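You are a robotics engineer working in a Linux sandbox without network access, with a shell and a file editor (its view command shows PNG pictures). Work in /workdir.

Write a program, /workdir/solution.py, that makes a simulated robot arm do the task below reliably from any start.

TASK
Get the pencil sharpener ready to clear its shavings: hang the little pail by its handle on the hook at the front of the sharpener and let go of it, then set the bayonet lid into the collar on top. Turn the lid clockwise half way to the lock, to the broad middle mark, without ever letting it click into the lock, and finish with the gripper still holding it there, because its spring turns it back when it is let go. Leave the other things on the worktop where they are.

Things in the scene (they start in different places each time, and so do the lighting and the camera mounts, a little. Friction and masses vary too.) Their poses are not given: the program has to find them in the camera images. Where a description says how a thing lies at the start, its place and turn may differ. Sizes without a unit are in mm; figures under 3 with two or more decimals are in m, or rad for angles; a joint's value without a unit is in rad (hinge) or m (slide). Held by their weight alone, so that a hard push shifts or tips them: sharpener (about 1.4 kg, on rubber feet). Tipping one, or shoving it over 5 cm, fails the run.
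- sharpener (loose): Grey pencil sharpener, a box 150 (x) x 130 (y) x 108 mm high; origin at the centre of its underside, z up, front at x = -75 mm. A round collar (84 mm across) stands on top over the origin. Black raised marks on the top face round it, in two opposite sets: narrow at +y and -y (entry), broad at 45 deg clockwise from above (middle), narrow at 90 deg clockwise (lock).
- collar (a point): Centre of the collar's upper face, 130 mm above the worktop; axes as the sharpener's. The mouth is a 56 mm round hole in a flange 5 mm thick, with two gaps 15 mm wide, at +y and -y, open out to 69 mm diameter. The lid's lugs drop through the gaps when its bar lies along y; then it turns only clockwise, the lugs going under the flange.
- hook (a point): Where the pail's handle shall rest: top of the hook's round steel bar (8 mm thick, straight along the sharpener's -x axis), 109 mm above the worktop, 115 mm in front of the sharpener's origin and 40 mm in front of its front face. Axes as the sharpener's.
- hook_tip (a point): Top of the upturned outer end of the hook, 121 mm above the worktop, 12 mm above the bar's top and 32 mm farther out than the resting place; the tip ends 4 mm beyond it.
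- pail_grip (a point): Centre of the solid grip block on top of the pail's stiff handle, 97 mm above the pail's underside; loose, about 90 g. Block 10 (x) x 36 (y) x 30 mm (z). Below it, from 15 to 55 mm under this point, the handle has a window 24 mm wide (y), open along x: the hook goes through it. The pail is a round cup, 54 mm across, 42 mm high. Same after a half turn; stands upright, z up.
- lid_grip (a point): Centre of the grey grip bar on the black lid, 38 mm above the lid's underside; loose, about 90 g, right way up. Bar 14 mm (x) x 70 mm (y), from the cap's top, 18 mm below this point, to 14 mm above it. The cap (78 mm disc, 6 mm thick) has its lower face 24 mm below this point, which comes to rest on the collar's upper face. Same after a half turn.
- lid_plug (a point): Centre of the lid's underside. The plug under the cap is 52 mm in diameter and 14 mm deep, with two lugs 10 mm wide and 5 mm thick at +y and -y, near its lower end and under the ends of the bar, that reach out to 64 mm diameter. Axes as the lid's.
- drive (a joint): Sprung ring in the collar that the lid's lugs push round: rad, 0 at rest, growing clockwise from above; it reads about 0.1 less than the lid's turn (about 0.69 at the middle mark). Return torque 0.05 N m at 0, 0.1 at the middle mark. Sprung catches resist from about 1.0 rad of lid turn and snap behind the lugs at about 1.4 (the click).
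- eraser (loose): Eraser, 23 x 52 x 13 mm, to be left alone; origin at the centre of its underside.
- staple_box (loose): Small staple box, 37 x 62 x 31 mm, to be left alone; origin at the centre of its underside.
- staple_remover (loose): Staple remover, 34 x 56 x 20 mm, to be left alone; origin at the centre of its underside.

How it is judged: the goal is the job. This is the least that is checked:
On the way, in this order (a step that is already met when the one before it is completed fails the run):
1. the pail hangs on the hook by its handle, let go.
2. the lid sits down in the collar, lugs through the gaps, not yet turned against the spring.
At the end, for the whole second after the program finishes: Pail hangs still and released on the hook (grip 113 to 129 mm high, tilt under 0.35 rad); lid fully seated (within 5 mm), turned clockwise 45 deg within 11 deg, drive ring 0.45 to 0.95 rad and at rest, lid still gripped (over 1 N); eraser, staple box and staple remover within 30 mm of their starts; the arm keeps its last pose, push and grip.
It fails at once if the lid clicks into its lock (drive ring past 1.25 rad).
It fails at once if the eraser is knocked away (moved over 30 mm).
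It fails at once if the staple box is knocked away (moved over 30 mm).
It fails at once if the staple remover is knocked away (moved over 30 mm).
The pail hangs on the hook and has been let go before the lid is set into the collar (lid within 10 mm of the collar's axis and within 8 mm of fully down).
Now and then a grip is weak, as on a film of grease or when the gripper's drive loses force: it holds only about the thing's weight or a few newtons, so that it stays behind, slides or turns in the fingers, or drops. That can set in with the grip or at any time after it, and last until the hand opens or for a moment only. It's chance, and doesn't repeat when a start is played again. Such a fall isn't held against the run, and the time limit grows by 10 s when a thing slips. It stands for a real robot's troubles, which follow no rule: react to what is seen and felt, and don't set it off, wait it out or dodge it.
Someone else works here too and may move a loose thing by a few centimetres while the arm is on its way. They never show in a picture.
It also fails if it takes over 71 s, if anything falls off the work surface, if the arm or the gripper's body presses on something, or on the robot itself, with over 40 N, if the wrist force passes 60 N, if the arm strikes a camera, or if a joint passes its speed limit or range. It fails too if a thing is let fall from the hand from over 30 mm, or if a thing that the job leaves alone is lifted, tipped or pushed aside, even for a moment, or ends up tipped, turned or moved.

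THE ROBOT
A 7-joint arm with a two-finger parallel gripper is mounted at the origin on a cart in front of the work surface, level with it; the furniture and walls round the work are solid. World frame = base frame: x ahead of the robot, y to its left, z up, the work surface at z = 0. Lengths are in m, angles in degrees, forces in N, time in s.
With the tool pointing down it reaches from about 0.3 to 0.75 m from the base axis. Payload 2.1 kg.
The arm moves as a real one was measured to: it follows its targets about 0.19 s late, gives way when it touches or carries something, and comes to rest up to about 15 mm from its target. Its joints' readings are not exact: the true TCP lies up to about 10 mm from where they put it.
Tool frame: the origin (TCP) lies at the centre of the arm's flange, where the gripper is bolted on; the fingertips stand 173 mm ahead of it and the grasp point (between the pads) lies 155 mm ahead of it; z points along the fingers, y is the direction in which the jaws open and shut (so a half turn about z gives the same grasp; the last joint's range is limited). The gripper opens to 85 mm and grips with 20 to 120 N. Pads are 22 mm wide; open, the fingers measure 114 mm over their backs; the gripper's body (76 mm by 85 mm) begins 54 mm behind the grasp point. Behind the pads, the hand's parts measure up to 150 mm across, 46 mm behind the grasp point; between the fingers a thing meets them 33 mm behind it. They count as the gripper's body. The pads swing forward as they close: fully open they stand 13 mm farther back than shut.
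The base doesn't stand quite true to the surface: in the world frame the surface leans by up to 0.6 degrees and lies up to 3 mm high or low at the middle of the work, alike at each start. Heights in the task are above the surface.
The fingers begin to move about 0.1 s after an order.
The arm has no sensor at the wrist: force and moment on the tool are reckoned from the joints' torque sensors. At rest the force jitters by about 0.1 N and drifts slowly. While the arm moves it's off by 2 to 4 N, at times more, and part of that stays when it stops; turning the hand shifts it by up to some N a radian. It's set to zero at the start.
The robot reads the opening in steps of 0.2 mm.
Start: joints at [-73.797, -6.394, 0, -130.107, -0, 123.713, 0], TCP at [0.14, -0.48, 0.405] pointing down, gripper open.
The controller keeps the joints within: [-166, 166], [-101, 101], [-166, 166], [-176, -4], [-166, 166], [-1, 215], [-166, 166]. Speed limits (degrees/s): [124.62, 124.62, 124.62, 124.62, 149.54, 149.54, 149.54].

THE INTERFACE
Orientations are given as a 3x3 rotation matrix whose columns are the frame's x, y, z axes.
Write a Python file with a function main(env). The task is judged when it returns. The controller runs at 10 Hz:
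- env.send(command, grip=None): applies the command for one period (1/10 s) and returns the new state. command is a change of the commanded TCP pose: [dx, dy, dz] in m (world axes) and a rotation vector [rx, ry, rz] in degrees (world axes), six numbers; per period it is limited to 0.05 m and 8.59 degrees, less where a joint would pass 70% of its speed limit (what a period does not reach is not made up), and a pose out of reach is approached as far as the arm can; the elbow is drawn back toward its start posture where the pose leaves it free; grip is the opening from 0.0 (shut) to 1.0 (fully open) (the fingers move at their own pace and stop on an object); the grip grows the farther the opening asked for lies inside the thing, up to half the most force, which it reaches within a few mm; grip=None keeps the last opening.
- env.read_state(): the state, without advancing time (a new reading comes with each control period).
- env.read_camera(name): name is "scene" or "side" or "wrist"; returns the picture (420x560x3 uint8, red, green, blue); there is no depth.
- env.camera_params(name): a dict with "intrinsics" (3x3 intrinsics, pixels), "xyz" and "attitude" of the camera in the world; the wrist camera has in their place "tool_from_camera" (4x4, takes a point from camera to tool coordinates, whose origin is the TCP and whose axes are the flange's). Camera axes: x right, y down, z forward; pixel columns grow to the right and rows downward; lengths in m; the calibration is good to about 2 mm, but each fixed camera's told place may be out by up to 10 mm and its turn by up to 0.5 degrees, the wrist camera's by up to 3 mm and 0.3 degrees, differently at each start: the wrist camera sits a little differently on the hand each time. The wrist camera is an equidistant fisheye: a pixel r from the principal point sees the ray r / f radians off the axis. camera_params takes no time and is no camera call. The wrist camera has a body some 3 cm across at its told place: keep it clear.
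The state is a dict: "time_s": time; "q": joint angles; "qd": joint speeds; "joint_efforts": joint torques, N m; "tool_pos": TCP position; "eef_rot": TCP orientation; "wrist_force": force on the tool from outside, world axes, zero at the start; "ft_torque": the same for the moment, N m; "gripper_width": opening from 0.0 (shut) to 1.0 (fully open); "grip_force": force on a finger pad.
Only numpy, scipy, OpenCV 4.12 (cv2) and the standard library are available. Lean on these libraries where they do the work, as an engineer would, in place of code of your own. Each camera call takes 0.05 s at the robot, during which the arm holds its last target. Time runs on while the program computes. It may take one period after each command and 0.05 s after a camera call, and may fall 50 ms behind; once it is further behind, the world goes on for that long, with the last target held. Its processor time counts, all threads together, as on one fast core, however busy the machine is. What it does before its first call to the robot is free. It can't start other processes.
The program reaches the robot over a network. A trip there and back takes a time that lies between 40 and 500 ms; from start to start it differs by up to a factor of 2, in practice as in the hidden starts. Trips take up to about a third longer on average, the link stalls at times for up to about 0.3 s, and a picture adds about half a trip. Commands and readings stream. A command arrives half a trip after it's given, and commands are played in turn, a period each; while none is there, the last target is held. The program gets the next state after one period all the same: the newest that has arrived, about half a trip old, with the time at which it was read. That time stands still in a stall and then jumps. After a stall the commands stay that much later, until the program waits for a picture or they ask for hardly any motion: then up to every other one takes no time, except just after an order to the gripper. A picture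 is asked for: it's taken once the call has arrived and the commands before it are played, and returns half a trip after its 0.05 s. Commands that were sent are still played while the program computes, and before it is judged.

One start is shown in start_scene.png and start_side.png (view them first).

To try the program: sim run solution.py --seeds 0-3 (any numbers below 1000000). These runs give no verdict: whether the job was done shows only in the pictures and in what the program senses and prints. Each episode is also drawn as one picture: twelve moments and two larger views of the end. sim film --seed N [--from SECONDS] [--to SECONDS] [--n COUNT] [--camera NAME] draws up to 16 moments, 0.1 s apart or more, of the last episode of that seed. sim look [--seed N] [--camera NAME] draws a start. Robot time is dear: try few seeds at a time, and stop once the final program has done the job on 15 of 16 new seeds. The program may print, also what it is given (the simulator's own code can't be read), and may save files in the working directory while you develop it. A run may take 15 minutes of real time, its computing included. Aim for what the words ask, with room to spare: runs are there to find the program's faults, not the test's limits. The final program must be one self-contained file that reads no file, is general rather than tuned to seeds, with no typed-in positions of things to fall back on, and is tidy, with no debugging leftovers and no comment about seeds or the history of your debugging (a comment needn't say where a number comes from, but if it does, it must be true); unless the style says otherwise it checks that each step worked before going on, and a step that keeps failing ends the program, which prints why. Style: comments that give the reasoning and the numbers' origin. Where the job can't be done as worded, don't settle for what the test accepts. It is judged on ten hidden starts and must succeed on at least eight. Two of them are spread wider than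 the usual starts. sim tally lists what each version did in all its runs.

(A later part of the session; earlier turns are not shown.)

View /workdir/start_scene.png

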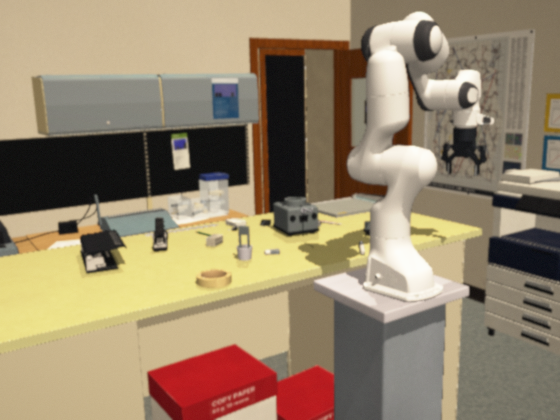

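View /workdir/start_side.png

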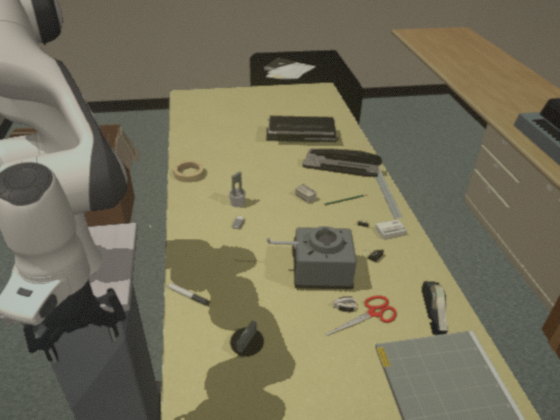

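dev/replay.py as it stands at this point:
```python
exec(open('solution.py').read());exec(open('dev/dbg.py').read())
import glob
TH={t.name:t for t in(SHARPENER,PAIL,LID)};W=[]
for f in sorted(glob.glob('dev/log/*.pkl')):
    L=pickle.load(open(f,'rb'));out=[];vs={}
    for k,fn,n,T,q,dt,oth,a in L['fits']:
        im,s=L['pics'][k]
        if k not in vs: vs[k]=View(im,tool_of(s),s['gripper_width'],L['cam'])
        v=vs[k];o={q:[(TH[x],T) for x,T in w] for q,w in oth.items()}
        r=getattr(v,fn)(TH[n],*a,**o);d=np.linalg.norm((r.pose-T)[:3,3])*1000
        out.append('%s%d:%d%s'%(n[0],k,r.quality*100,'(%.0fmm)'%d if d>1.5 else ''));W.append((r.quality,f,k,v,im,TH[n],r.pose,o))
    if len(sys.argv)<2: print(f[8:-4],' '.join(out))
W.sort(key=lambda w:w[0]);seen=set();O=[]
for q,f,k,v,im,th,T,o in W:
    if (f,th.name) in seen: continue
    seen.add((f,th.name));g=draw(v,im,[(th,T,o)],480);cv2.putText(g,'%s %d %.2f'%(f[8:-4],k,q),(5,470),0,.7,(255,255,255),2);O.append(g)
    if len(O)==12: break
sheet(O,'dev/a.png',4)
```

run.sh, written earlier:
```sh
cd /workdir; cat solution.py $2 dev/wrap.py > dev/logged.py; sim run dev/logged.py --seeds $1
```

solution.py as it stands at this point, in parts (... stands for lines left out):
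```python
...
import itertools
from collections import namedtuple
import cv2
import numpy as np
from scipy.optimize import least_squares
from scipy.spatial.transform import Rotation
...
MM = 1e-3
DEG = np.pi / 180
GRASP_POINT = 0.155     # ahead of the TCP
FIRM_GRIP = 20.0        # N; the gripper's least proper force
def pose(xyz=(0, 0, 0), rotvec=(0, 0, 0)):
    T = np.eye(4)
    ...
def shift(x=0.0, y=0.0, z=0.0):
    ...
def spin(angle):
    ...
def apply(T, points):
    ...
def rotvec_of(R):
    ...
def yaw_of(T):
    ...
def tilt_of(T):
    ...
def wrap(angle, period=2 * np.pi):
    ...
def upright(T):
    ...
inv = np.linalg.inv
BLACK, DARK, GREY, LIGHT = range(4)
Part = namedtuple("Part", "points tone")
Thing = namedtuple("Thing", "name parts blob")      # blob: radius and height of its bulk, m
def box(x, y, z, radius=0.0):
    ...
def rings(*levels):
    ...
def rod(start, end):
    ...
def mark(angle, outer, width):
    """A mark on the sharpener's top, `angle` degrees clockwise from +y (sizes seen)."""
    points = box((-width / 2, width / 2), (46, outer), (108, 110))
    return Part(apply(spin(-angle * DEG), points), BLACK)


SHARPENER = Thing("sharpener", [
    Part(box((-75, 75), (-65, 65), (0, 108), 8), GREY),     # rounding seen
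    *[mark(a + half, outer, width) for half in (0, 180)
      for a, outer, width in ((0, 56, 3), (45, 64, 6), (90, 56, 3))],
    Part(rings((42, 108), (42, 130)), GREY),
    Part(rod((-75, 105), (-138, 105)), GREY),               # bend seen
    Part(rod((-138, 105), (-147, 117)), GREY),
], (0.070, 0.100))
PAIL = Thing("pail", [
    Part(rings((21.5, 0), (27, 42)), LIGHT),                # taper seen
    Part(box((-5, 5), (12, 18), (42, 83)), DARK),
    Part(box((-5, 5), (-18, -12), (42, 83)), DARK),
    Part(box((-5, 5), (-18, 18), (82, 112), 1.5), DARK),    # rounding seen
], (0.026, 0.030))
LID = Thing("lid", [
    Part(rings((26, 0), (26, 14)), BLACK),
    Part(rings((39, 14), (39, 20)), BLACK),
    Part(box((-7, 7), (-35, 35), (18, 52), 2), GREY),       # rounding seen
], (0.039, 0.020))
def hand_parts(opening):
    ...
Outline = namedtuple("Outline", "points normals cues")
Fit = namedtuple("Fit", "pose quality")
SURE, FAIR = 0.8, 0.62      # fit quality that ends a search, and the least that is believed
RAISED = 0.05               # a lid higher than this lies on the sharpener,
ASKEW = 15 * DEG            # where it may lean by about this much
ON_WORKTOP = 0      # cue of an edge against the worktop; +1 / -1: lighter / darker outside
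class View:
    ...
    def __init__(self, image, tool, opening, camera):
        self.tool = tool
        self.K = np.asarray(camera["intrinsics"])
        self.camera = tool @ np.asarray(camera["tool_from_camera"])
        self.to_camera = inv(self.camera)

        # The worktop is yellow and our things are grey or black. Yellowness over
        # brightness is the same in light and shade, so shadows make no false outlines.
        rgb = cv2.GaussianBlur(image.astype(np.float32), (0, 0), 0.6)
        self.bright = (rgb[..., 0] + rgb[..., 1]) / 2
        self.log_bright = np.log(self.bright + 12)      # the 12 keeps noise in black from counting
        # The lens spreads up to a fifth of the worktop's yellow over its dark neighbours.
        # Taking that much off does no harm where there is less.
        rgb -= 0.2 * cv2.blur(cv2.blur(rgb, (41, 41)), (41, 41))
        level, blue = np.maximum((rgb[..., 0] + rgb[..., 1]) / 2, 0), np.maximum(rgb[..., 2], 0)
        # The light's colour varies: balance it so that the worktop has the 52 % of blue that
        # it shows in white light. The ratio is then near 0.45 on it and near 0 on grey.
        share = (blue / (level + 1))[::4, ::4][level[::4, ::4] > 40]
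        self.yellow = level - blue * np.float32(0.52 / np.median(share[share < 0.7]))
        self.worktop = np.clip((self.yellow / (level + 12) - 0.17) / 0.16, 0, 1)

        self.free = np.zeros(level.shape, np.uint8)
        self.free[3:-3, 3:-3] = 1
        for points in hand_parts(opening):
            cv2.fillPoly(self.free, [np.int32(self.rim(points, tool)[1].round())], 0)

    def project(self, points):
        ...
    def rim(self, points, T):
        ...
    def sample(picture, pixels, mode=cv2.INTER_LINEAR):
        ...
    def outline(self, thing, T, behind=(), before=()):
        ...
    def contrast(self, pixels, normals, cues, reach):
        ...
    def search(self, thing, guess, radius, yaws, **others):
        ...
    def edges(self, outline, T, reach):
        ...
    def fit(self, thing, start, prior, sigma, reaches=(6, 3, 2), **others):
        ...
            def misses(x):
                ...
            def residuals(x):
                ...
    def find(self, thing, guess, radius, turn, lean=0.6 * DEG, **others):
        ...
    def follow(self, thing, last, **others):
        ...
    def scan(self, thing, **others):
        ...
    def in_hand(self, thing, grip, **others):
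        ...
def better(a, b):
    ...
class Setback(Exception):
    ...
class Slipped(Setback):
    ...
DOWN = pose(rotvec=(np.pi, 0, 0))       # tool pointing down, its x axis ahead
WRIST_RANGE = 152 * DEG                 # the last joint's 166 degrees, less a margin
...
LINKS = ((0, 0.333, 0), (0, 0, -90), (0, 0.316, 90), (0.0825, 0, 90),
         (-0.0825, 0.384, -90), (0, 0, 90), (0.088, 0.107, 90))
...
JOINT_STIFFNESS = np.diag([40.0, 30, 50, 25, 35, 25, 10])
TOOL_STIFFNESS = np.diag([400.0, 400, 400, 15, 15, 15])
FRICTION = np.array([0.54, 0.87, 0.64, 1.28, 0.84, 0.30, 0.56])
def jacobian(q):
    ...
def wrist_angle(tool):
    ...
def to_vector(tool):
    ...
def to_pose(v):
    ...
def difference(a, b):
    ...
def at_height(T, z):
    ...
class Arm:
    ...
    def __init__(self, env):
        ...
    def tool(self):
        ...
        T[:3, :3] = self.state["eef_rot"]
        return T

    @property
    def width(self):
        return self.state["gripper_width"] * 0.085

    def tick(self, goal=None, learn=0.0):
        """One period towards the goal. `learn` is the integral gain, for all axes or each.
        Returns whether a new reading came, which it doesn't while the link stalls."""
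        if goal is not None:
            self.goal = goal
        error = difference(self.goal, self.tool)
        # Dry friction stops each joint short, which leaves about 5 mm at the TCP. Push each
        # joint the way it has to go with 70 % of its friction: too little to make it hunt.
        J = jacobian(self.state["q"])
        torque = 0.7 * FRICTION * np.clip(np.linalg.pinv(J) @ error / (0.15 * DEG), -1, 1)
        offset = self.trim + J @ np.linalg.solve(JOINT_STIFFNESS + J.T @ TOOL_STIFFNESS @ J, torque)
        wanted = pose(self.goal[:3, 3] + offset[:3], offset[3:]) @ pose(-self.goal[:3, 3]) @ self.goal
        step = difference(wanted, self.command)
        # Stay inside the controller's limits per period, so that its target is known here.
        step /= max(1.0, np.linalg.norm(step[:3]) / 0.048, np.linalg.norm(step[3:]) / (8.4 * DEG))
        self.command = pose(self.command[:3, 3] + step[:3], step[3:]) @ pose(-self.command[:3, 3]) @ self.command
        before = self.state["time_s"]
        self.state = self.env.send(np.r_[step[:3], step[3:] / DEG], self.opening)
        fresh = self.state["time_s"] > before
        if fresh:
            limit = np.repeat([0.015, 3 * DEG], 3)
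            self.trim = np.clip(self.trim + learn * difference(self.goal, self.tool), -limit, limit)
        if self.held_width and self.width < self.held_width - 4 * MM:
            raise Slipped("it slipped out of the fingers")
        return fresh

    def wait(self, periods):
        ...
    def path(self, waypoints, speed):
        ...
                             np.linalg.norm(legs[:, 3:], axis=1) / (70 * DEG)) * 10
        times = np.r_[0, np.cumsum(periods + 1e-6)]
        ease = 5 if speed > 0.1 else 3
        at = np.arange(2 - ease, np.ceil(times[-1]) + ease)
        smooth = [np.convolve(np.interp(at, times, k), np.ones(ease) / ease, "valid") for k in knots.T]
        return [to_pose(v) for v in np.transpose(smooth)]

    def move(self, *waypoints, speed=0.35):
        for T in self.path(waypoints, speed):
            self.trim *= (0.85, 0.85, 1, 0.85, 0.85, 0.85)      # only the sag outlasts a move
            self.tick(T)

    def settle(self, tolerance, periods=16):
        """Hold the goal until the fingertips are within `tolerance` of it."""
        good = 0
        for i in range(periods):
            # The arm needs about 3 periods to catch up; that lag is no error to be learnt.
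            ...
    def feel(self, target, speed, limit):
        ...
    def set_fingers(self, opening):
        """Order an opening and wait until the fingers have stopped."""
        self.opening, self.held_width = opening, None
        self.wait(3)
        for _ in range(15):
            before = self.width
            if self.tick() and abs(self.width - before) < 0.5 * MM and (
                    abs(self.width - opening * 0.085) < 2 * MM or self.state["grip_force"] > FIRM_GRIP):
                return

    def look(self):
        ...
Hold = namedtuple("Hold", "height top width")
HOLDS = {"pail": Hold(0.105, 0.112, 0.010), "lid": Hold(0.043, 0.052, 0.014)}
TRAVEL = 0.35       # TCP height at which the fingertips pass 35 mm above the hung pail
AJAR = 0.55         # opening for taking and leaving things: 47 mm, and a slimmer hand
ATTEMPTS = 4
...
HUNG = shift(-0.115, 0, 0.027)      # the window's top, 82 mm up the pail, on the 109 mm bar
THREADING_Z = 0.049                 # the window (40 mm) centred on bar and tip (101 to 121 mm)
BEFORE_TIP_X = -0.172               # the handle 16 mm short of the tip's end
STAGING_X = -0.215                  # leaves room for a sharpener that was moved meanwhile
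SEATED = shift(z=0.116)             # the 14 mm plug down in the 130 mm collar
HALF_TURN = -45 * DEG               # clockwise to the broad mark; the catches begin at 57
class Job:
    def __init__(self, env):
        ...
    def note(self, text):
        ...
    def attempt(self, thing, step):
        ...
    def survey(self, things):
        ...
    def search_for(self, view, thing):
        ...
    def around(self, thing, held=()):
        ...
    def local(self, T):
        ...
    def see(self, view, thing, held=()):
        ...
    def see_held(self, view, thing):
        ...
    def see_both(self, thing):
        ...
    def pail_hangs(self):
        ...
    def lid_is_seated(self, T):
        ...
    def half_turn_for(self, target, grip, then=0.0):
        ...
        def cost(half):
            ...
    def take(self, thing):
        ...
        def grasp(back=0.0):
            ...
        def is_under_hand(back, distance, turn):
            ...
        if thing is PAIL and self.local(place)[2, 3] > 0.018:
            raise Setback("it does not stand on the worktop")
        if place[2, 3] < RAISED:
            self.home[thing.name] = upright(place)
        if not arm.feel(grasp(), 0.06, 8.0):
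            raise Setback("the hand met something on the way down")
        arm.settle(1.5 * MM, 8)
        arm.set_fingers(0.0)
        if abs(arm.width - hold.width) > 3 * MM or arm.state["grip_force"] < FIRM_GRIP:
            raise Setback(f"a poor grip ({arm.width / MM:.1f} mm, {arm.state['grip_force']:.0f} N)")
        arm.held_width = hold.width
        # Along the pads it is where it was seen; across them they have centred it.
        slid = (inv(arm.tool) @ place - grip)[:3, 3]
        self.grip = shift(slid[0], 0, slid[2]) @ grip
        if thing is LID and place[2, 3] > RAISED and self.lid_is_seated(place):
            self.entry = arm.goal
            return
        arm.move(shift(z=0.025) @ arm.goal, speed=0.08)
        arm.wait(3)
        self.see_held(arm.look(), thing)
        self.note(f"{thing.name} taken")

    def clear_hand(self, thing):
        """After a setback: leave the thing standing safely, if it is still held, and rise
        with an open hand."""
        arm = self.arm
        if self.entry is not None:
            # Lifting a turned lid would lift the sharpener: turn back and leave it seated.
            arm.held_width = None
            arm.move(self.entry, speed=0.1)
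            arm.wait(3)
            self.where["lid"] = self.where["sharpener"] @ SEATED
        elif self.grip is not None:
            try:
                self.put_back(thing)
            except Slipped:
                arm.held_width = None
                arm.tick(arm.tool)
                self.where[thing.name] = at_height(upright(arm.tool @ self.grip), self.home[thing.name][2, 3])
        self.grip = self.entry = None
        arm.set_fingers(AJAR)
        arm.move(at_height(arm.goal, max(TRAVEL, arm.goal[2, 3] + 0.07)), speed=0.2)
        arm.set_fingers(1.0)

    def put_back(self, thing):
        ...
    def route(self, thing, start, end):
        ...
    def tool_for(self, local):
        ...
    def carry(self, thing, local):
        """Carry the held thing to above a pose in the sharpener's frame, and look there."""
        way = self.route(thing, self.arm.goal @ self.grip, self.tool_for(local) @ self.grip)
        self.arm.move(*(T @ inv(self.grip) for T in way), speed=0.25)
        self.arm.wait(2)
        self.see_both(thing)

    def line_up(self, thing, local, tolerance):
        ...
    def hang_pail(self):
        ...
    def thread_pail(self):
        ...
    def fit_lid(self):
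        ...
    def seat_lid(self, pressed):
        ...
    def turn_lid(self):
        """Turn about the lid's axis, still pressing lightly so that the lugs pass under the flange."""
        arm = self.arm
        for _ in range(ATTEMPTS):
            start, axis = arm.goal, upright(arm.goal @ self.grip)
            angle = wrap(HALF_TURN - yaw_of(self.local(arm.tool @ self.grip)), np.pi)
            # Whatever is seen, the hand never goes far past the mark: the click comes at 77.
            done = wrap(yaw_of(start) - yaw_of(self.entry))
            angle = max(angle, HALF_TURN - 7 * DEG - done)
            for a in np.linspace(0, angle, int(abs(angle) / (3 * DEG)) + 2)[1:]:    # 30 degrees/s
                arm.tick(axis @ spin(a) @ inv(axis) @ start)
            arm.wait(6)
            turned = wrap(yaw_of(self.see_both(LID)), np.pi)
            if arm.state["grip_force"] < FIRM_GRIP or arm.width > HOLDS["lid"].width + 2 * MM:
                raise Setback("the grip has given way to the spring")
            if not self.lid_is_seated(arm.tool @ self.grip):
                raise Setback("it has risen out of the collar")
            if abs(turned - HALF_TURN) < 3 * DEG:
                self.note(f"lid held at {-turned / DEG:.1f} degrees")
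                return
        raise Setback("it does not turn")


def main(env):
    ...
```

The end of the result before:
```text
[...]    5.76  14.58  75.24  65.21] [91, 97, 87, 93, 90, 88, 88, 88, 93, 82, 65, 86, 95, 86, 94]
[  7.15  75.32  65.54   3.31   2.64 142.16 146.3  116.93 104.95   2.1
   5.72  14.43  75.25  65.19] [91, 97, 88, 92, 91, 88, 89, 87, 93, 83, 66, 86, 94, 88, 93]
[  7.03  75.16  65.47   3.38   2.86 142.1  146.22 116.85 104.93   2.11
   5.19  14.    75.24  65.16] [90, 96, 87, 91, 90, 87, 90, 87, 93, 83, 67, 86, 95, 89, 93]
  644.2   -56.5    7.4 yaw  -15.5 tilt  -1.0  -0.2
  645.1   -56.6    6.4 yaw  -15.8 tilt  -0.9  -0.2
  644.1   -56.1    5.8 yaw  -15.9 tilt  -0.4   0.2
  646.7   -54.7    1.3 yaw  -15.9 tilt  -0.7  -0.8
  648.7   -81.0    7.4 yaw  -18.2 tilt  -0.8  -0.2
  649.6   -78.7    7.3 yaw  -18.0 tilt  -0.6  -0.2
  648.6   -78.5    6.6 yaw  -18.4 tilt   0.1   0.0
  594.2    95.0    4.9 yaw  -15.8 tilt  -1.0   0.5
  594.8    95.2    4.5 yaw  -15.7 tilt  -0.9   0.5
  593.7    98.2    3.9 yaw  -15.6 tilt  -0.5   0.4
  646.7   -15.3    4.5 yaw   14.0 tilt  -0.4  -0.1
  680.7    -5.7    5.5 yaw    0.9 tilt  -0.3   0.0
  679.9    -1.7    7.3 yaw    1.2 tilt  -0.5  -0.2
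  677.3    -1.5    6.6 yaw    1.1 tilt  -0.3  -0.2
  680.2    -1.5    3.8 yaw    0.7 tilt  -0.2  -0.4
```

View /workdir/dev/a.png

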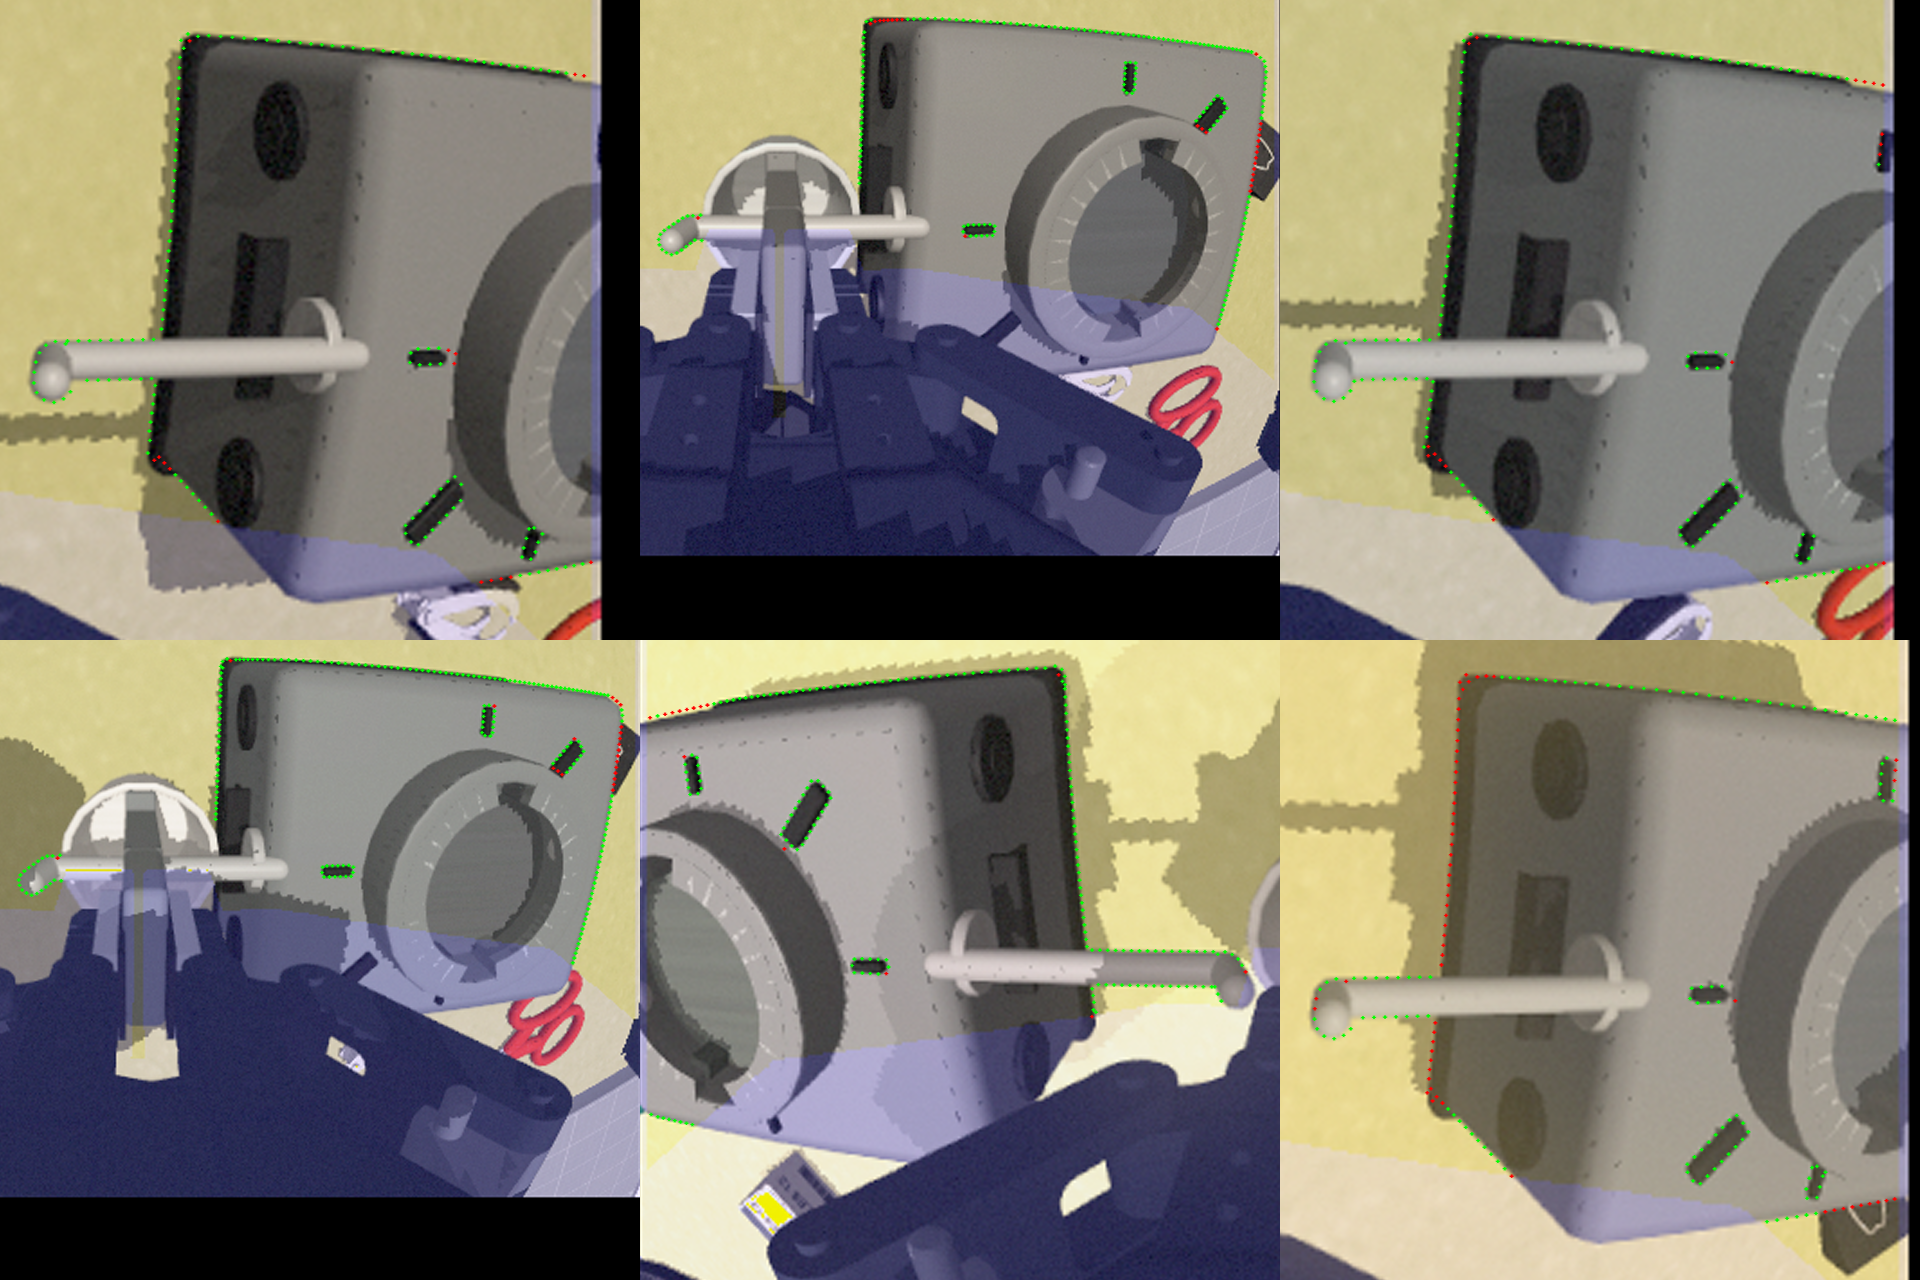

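```bash
cd /workdir; python3 - <<'E'
s=open('solution.py').read()
s=s.replace('''        self.worktop = np.clip((self.yellow / (level + 12) - 0.17) / 0.16, 0, 1)
''','''        # Haze can tint black, but never as deeply as even the darkest shade leaves the worktop.
        depth = self.yellow / np.percentile(self.yellow[::4, ::4], 75)
        self.worktop = np.clip(np.minimum((self.yellow / (level + 12) - 0.17) / 0.16,
                                          (depth - 0.1) / 0.2), 0, 1).astype(np.float32)
''')
open('solution.py','w').write(s)
s=open('dev/cal2.py').read()
s=s[:s.index('t=calib')]+'''
for r,px,py,pr,z0,p0,p1 in [(8,75,65,2,8,0,8),(8,75,65,3,8,0,8),(8,75,65,3,8,0,10),(8,75,65,3,6,0,8),(8,75,65,3,8,2,10),(8,75,65,2,4,0,6),(8,76,66,3,8,0,8),(8,74,64,3,8,0,8),(8,75,65,3,10,0,12),(7,75,65,3,8,0,8),(9,75,65,3,8,0,8),(10,75,65,3,8,0,8)]:
    t=sharp(r,px,py,pr,z0,142,146.5,117,105,2,p0,p1,75,65)
    Q=[v.fit(t,T,upright(T),np.array([.05,.05,.006,.012,.012,1]),**o).quality for v,T,o in zip(views,poses,oths)]
    print(r,px,py,pr,z0,p0,p1,round(np.mean(Q),3),[int(100*q) for q in Q])
'''
open('dev/cal3.py','w').write(s)
E
python3 dev/cal3.py
```

```text
8 75 65 2 8 0 8 0.839 [81, 81, 87, 94, 83, 76, 88, 84, 83, 81, 82, 80, 81, 76, 95]
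8 75 65 3 8 0 8 0.852 [81, 83, 86, 94, 87, 80, 88, 85, 85, 80, 81, 81, 85, 79, 95]
8 75 65 3 8 0 10 0.851 [81, 83, 85, 94, 86, 81, 88, 86, 86, 81, 81, 82, 82, 80, 95]
8 75 65 3 6 0 8 0.848 [82, 83, 82, 95, 85, 81, 85, 85, 84, 76, 80, 85, 83, 84, 95]
8 75 65 3 8 2 10 0.872 [85, 93, 82, 94, 87, 84, 84, 87, 89, 75, 85, 88, 89, 83, 95]
8 75 65 2 4 0 6 0.84 [81, 80, 79, 95, 85, 76, 83, 84, 83, 81, 81, 80, 84, 84, 96]
8 76 66 3 8 0 8 0.831 [78, 81, 88, 94, 80, 76, 90, 75, 78, 78, 78, 79, 81, 88, 96]
8 74 64 3 8 0 8 0.872 [90, 94, 77, 94, 88, 84, 79, 85, 92, 80, 85, 90, 90, 79, 95]
8 75 65 3 10 0 12 0.856 [82, 83, 87, 95, 87, 81, 88, 84, 84, 83, 81, 85, 84, 78, 96]
7 75 65 3 8 0 8 0.855 [81, 81, 85, 92, 83, 81, 87, 85, 90, 78, 82, 87, 83, 87, 94]
9 75 65 3 8 0 8 0.848 [82, 83, 87, 96, 88, 78, 82, 84, 83, 79, 82, 84, 87, 73, 97]
10 75 65 3 8 0 8 0.837 [83, 83, 84, 92, 90, 79, 73, 81, 84, 80, 82, 84, 87, 72, 95]
```

```bash
cd /workdir; python3 - <<'E'
s=open('dev/cal3.py').read()
s=s[:s.index('for r,px')]+'''
def score(p,ret=False):
    r,px,py,pr,z0,p0,p1,hx,hy=p
    t=sharp(r,px,py,pr,z0,142,146.5,117,105,2,p0,p1,hx,hy);S=[];Q=[]
    for k,(v,o) in enumerate(zip(views,oths)):
        f=v.fit(t,poses[k],upright(poses[k]),np.array([.05,.05,.006,.012,.012,1]),reaches=(3,2),**o);Q.append(f)
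        ol=v.outline(t,f.pose,**o);tg,fd,seen=v.edges(ol,f.pose,3);m=np.linalg.norm(tg-v.project(apply(f.pose,ol.points)),axis=1)
        S.append((np.exp(-m**2/1.0)*fd).sum()/seen.sum())
    return (t,Q) if ret else np.mean(S)
p=np.array([8,74.5,64.5,3,8,1,9,75,65.]);best=score(p)
for st in(1,1,.5,.5):
  for j,w in enumerate([1,.8,.8,1,2,1.5,2,.3,.3]):
    for sg in(1,-1):
        for _ in range(4):
            q=p.copy();q[j]+=sg*w*st;sc=score(q)
            if sc>best: best,p=sc,q
            else: break
  print(p.round(2),round(best,3))
t,Q=score(p,True);print([int(100*q.quality) for q in Q])
sheet([draw(v,im,[(t,T.pose,o)],640) for v,im,T,o in list(zip(views,ims,Q,oths))[::2][:6]],'dev/a.png',3)
'''
open('dev/cal4.py','w').write(s)
E
python3 dev/cal4.py
```

View /workdir/dev/a.png

```text
[ 5.  74.5 64.5  4.   8.   1.   9.  75.  65. ] 0.759
[ 6.  74.5 65.3  4.   8.   2.5  9.  75.  65. ] 0.775
[ 6.5  74.5  65.3   4.    8.    3.25  9.   75.   65.  ] 0.779
[ 6.5  74.5  65.3   3.5   8.    3.25  9.   75.   65.15] 0.781
[89, 95, 86, 93, 92, 90, 83, 86, 92, 81, 88, 87, 94, 85, 91]
```

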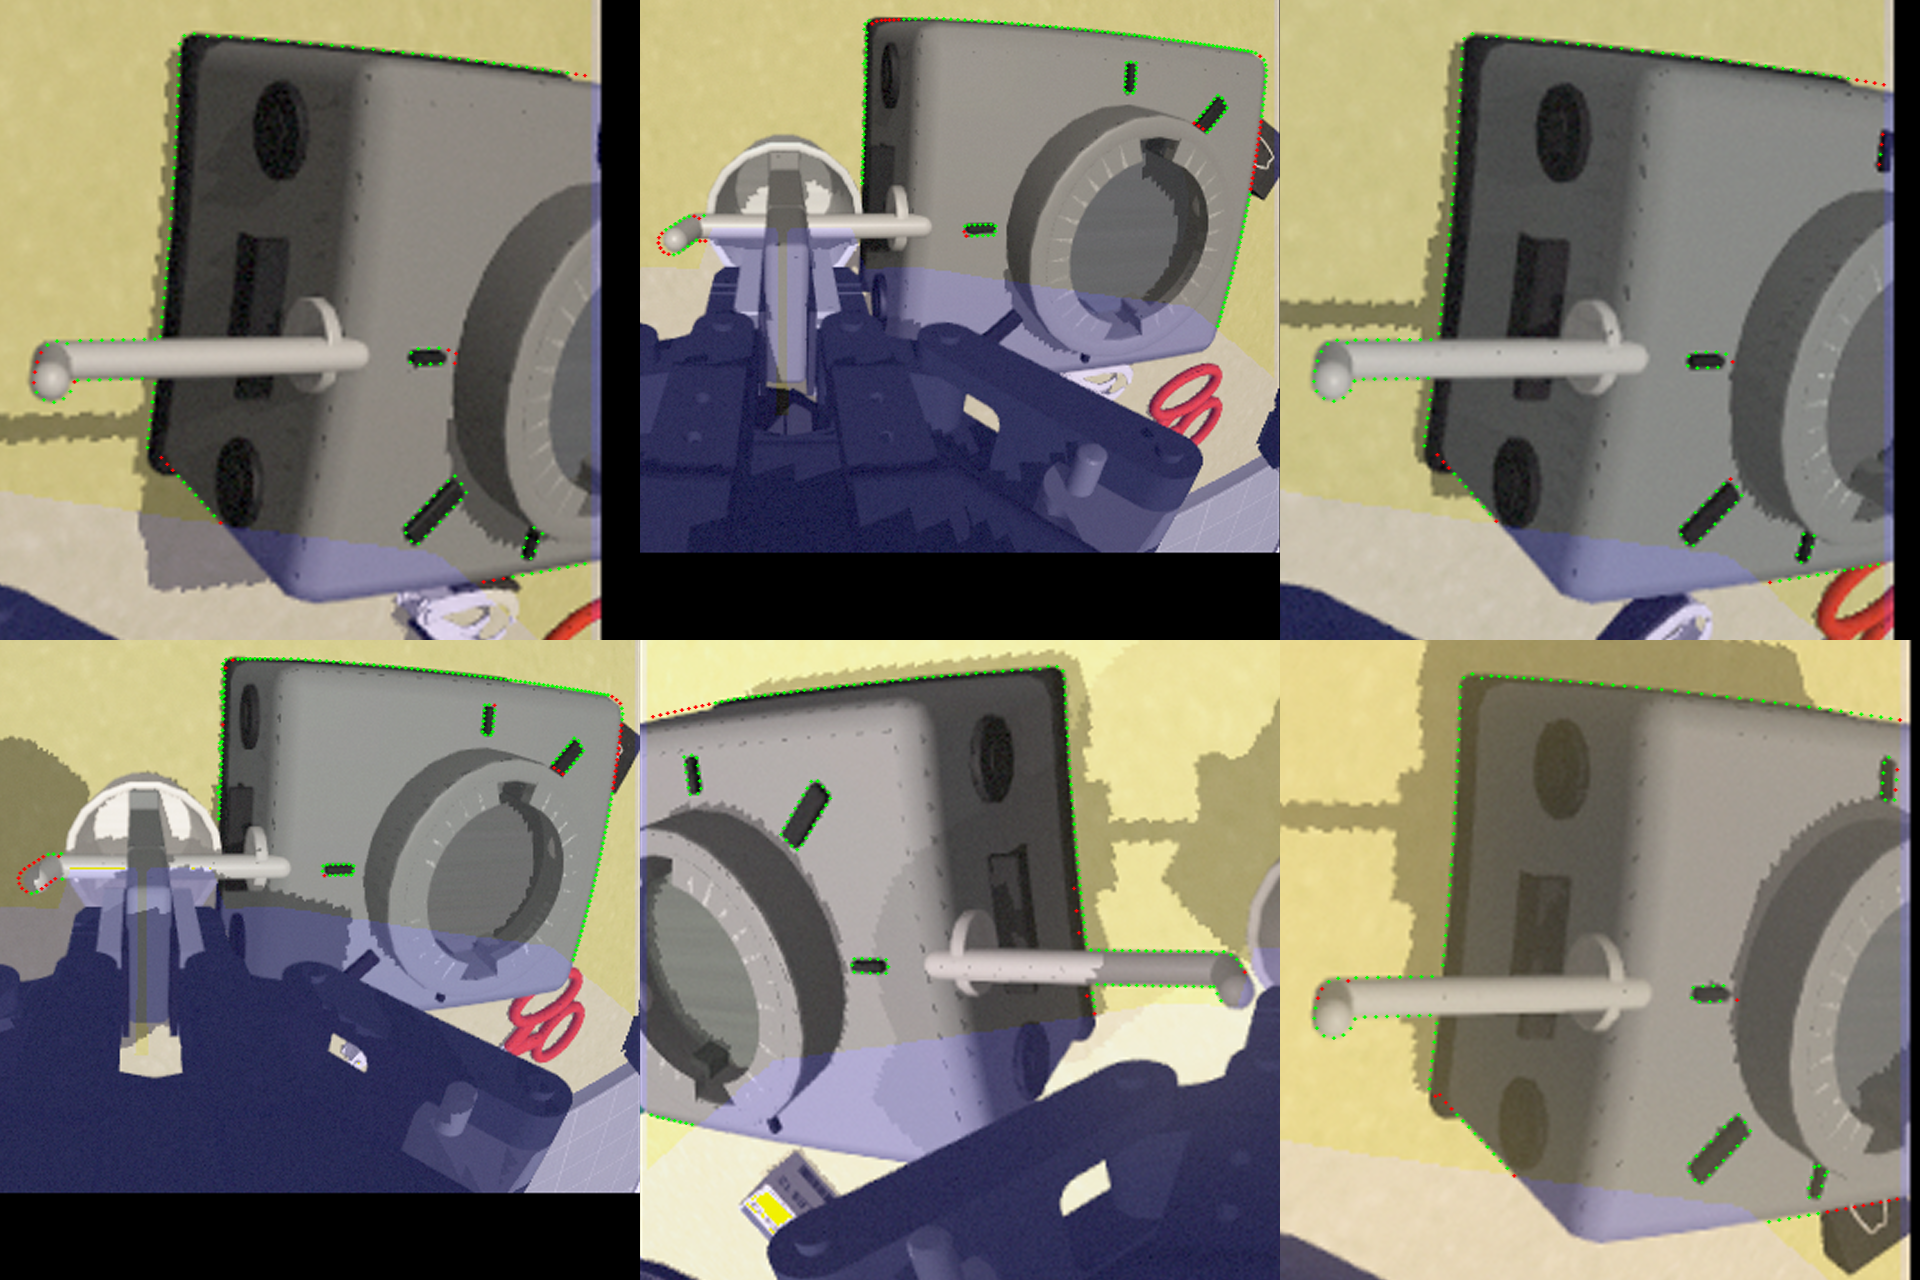

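```bash
cd /workdir; python3 - <<'E'
s=open('dev/cal4.py').read()
s=s.replace("    r,px,py,pr,z0,p0,p1,hx,hy=p\n","    r,px,py,pr,z0,p0,p1,hx,hy,f,cx,cy=p\n    for v in views: v.K=np.array([[325.19+f,0,279.8+cx],[0,325.19+f,206.98+cy],[0,0,1]])\n")
s=s.replace("[8,74.5,64.5,3,8,1,9,75,65.]","[8,75,65,3,8,0,8,75,65.,0,0,0]").replace("enumerate([1,.8,.8,1,2,1.5,2,.3,.3])","[(9,3),(10,3),(11,3),(0,1),(1,.8),(2,.8),(3,1),(4,2),(5,1.5)]").replace("(1,1,.5,.5)","(1,1,.5,.5,.3)")
open('dev/cal5.py','w').write(s)
E
python3 dev/cal5.py
```

```text
[ 8.  73.4 65.   4.   8.   3.   8.  75.  65.   3.   0.   0. ] 0.791
[ 8.  73.4 65.   4.   8.   1.5  8.  75.  65.   6.   0.   0. ] 0.795
[ 8.  73.4 65.4  4.   9.   1.5  8.  75.  65.   7.5  0.   0. ] 0.798
[ 7.5 73.4 65.4  3.5  9.   1.5  8.  75.  65.   7.5  0.   0. ] 0.8
[ 7.5  73.4  65.4   3.5   9.    1.95  8.   75.   65.    6.6   0.9   0.  ] 0.802
[90, 96, 87, 95, 91, 90, 82, 88, 93, 82, 88, 92, 94, 85, 93]
```

```bash
cd /workdir; python3 - <<'E'
s=open('dev/cal5.py').read()
s=s.replace("def score(",'''KK=[0]
def proj(self,points):
    p = apply(self.to_camera, points);r = np.hypot(p[..., 0], p[..., 1]) + 1e-12;th=np.arctan2(r, p[..., 2])
    return p[..., :2] * (self.K[0, 0] * th*(1+KK[0]*th**2) / r)[..., None] + self.K[:2, 2]
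View.project=proj
def score(''').replace("f,cx,cy=p","f,cx,cy,KK[0]=p").replace("65.,0,0,0]","65.,0,0,0,0]").replace("[(9,3)","[(12,.01),(9,3)")
open('dev/cal6.py','w').write(s)
E
python3 dev/cal6.py
```

```text
[ 8.00e+00  7.34e+01  6.50e+01  4.00e+00  8.00e+00  0.00e+00  8.00e+00
  7.50e+01  6.50e+01  6.00e+00  0.00e+00  0.00e+00 -1.00e-02] 0.803
[ 8.00e+00  7.34e+01  6.50e+01  4.00e+00  8.00e+00  0.00e+00  8.00e+00
  7.50e+01  6.50e+01  9.00e+00  0.00e+00  0.00e+00 -1.00e-02] 0.813
[ 8.00e+00  7.34e+01  6.50e+01  4.00e+00  8.00e+00  0.00e+00  8.00e+00
  7.50e+01  6.50e+01  9.00e+00  0.00e+00  0.00e+00 -1.00e-02] 0.813
[ 8.00e+00  7.34e+01  6.50e+01  4.00e+00  8.00e+00  0.00e+00  8.00e+00
  7.50e+01  6.50e+01  9.00e+00  0.00e+00  0.00e+00 -1.00e-02] 0.813
[ 8.000e+00  7.340e+01  6.524e+01  4.000e+00  8.000e+00  4.500e-01
  8.000e+00  7.500e+01  6.500e+01  9.000e+00  0.000e+00  0.000e+00
 -1.000e-02] 0.815
[90, 98, 84, 95, 93, 87, 81, 89, 93, 81, 88, 91, 95, 84, 93]
```

```bash
cd /workdir; python3 - <<'E'
s=open('solution.py').read()
def rep(a,b):
    global s
    assert s.count(a)==1,a
    s=s.replace(a,b)
rep('''    Part(box((-75, 75), (-65, 65), (0, 108), 8), GREY),     # rounding seen
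''','''    Part(box((-74, 74), (-65, 65), (2, 9), 3.5), GREY),     # base plate seen
    Part(box((-75, 75), (-65, 65), (8, 108), 7.5), GREY),   # rounding seen
''')
s=s.replace("(-138, 105)","(-142, 105)")
rep('''        self.wait(3)
        for _ in range(15):
            before = self.width
            if self.tick() and abs(self.width - before) < 0.5 * MM and (
                    abs(self.width - opening * 0.085) < 2 * MM or self.state["grip_force"] > FIRM_GRIP):
                return
''','''        self.wait(2)
        start, still = self.width, 0
        for i in range(15):
            before = self.width
            if self.tick():
                # A stalled link can hold the order back, so standing still proves little at first.
                begun = abs(self.width - start) > 2 * MM or abs(self.width - opening * 0.085) < 2 * MM
                still = still + 1 if abs(self.width - before) < 0.5 * MM and (begun or i > 5) else 0
            if still == (1 if opening else 2):
                return
''')
rep('''    def tick(self, goal''','''    @property
    def grips_firmly(self):
        return self.state["grip_force"] >= FIRM_GRIP

    def tick(self, goal''')
rep('''    def move(self, *waypoints, speed=0.35):
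        for T in self.path(waypoints, speed):
            self.trim *= (0.85, 0.85, 1, 0.85, 0.85, 0.85)      # only the sag outlasts a move
            self.tick(T)
''','''    def move(self, *waypoints, speed=0.35, mind_grip=False):
        """With `mind_grip`, give up if the grip goes weak while the start is still the nearer end."""
        path = self.path(waypoints, speed)
        for i, T in enumerate(path):
            self.trim *= (0.85, 0.85, 1, 0.85, 0.85, 0.85)      # only the sag outlasts a move
            self.tick(T)
            if mind_grip and i < len(path) / 2 and not self.grips_firmly:
                self.wait(3)
                raise Setback("the grip has gone weak")
''')
rep('''        arm.set_fingers(0.0)
        if abs(arm.width - hold.width) > 3 * MM or arm.state["grip_force"] < FIRM_GRIP:
            raise Setback(f"a poor grip ({arm.width / MM:.1f} mm, {arm.state['grip_force']:.0f} N)")
        arm.held_width = hold.width
''','''        self.close_on(hold.width)
''')
rep('''    def clear_hand(self''','''    def close_on(self, width):
        arm = self.arm
        for _ in range(ATTEMPTS):
            arm.set_fingers(0.0)
            if abs(arm.width - width) > 3 * MM:
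                raise Setback(f"the fingers closed to {arm.width / MM:.0f} mm")
            if arm.grips_firmly:
                arm.held_width = width
                return
            self.note(f"the grip is only {arm.state['grip_force']:.0f} N: gripping again")
            arm.set_fingers(AJAR)
        raise Setback("the grip stays weak")

    def clear_hand(self''')
rep('''        self.arm.move(*(T @ inv(self.grip) for T in way), speed=0.25)
        self.arm.wait(2)''','''        self.arm.move(*(T @ inv(self.grip) for T in way), speed=0.25, mind_grip=True)
        self.arm.wait(2)''')
rep('''if arm.state["grip_force"] < FIRM_GRIP or arm.width''','''if not arm.grips_firmly or arm.width''')
open('solution.py','w').write(s)
E
python3 dev/replay.py; bash dev/run.sh 4-9
```

```text
41527 s0:96 p0:96 l0:97 p1:96 p2:97 p3:93 p4:97 s4:90 p5:96 s5:97 p6:94 s6:79(2mm) p7:96 s7:84(3mm) s8:82 p8:88 l9:97 l10:97 l11:98 l12:96 s12:95 l13:96 s13:94 l14:97 s14:90 l15:99 s15:88
4184 s0:98 p0:95 l0:94 p1:95 p2:93 p3:94 p4:94 s4:91 p5:93 s5:84 p6:93 s6:81(2mm) p7:93 s7:78(2mm) s8:68 p8:89 l9:99 l10:99 l11:100 l12:99 s12:75 l13:98 s13:76 l14:96 s14:74 l15:99 s15:74 l16:99 s16:95
67636 s0:90 p0:91 l0:81 p1:93 p2:89 p3:89 p4:90 s4:86 p5:92 s5:91 p6:93 s6:81(2mm) p7:90 s7:79(2mm) s8:77(2mm) p8:100 l9:97 l9:97 l10:83 l11:97 l12:96 l13:100 l14:95 l15:98 l16:100(2mm) l17:97 l18:98 l19:100 l20:97 l21:97
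79360 s0:97 p0:95 l0:91 p1:98 p2:100 p3:98 p4:97 s4:87 p5:95 p6:99 p7:96 p8:95 s8:89 p9:98 p10:99 p11:97 p12:96 s12:89 p13:98 p14:99 p15:97 p16:97 s16:89
98178 s0:95 p0:92 l0:90 p1:86 p2:99 p3:97 p4:93 p5:93 s5:88 p6:93 s6:92 p7:96 s7:87(2mm) p8:95 s8:84 s9:79 p9:99 l10:100 l11:99 l12:99 l13:92 s13:95 l14:89 s14:95 l15:95 s15:91 l16:100 s16:98
seed 4: ran (44.68 s, 1.12 s of it while the program computed)
  peaks (forces smoothed over 0.04 s; joint_speed as a share of its limit): {'wrist_N': 5.44, 'joint_speed': 0.47}
  printed:
    log 67636
     11.4 s  pail taken
     22.0 s  pail hangs on the hook
     29.8 s  lid taken
     41.0 s  lid seated
     43.3 s  lid held at 43.7 degrees
seed 5: ran (55.44 s, 1.22 s of it while the program computed)
  peaks (forces smoothed over 0.04 s; joint_speed as a share of its limit): {'wrist_N': 6.82, 'joint_speed': 0.39}
  printed:
    log 67794
     11.0 s  pail taken
     12.3 s  pail: the grip has gone weak
     24.7 s  pail taken
     36.0 s  pail hangs on the hook
     43.4 s  lid taken
     51.6 s  lid seated
     54.0 s  lid held at 44.1 degrees
seed 6: ran (42.79 s, 1.46 s of it while the program computed)
  peaks (forces smoothed over 0.04 s; joint_speed as a share of its limit): {'wrist_N': 3.77, 'joint_speed': 0.38}
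  printed:
    log 14217
     10.8 s  pail taken
     22.3 s  pail hangs on the hook
     30.4 s  lid taken
     38.9 s  lid seated
     41.4 s  lid held at 43.8 degrees
seed 7: ran (46.33 s, 1.18 s of it while the program computed)
  peaks (forces smoothed over 0.04 s; joint_speed as a share of its limit): {'wrist_N': 9.5, 'joint_speed': 0.66}
  printed:
    log 12638
     10.3 s  pail taken
     20.6 s  pail hangs on the hook
     27.3 s  lid taken
     35.8 s  the lid stands on the collar's rim
     42.5 s  lid seated
     44.9 s  lid held at 44.0 degrees
seed 8: ran (39.87 s, 0.75 s of it while the program computed)
  peaks (forces smoothed over 0.04 s; joint_speed as a share of its limit): {'wrist_N': 7.45, 'joint_speed': 0.46}; upsets: ['pail was moved 16 mm at 5.0 s']
  printed:
    log 76578
     10.0 s  pail taken
     20.1 s  pail hangs on the hook
     27.5 s  lid taken
     36.0 s  lid seated
     38.5 s  lid held at 44.0 degrees
seed 9: ran (39.14 s, 1.43 s of it while the program computed)
  peaks (forces smoothed over 0.04 s; joint_speed as a share of its limit): {'wrist_N': 7.26, 'joint_speed': 0.42}; upsets: ['pail was moved 22 mm at 4.9 s']
  printed:
    log 84086
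     10.3 s  pail taken
     19.9 s  pail hangs on the hook
     26.7 s  lid taken
     35.3 s  lid seated
     37.7 s  lid held at 44.1 degrees
seed 4 drawn, picture: /workdir/pics/film_14_4.png
seed 5 drawn, picture: /workdir/pics/film_14_5.png
seed 6 drawn, picture: /workdir/pics/film_14_6.png
seed 7 drawn, picture: /workdir/pics/film_14_7.png
seed 8 drawn, picture: /workdir/pics/film_14_8.png
seed 9 drawn, picture: /workdir/pics/film_14_9.png
6 run
```

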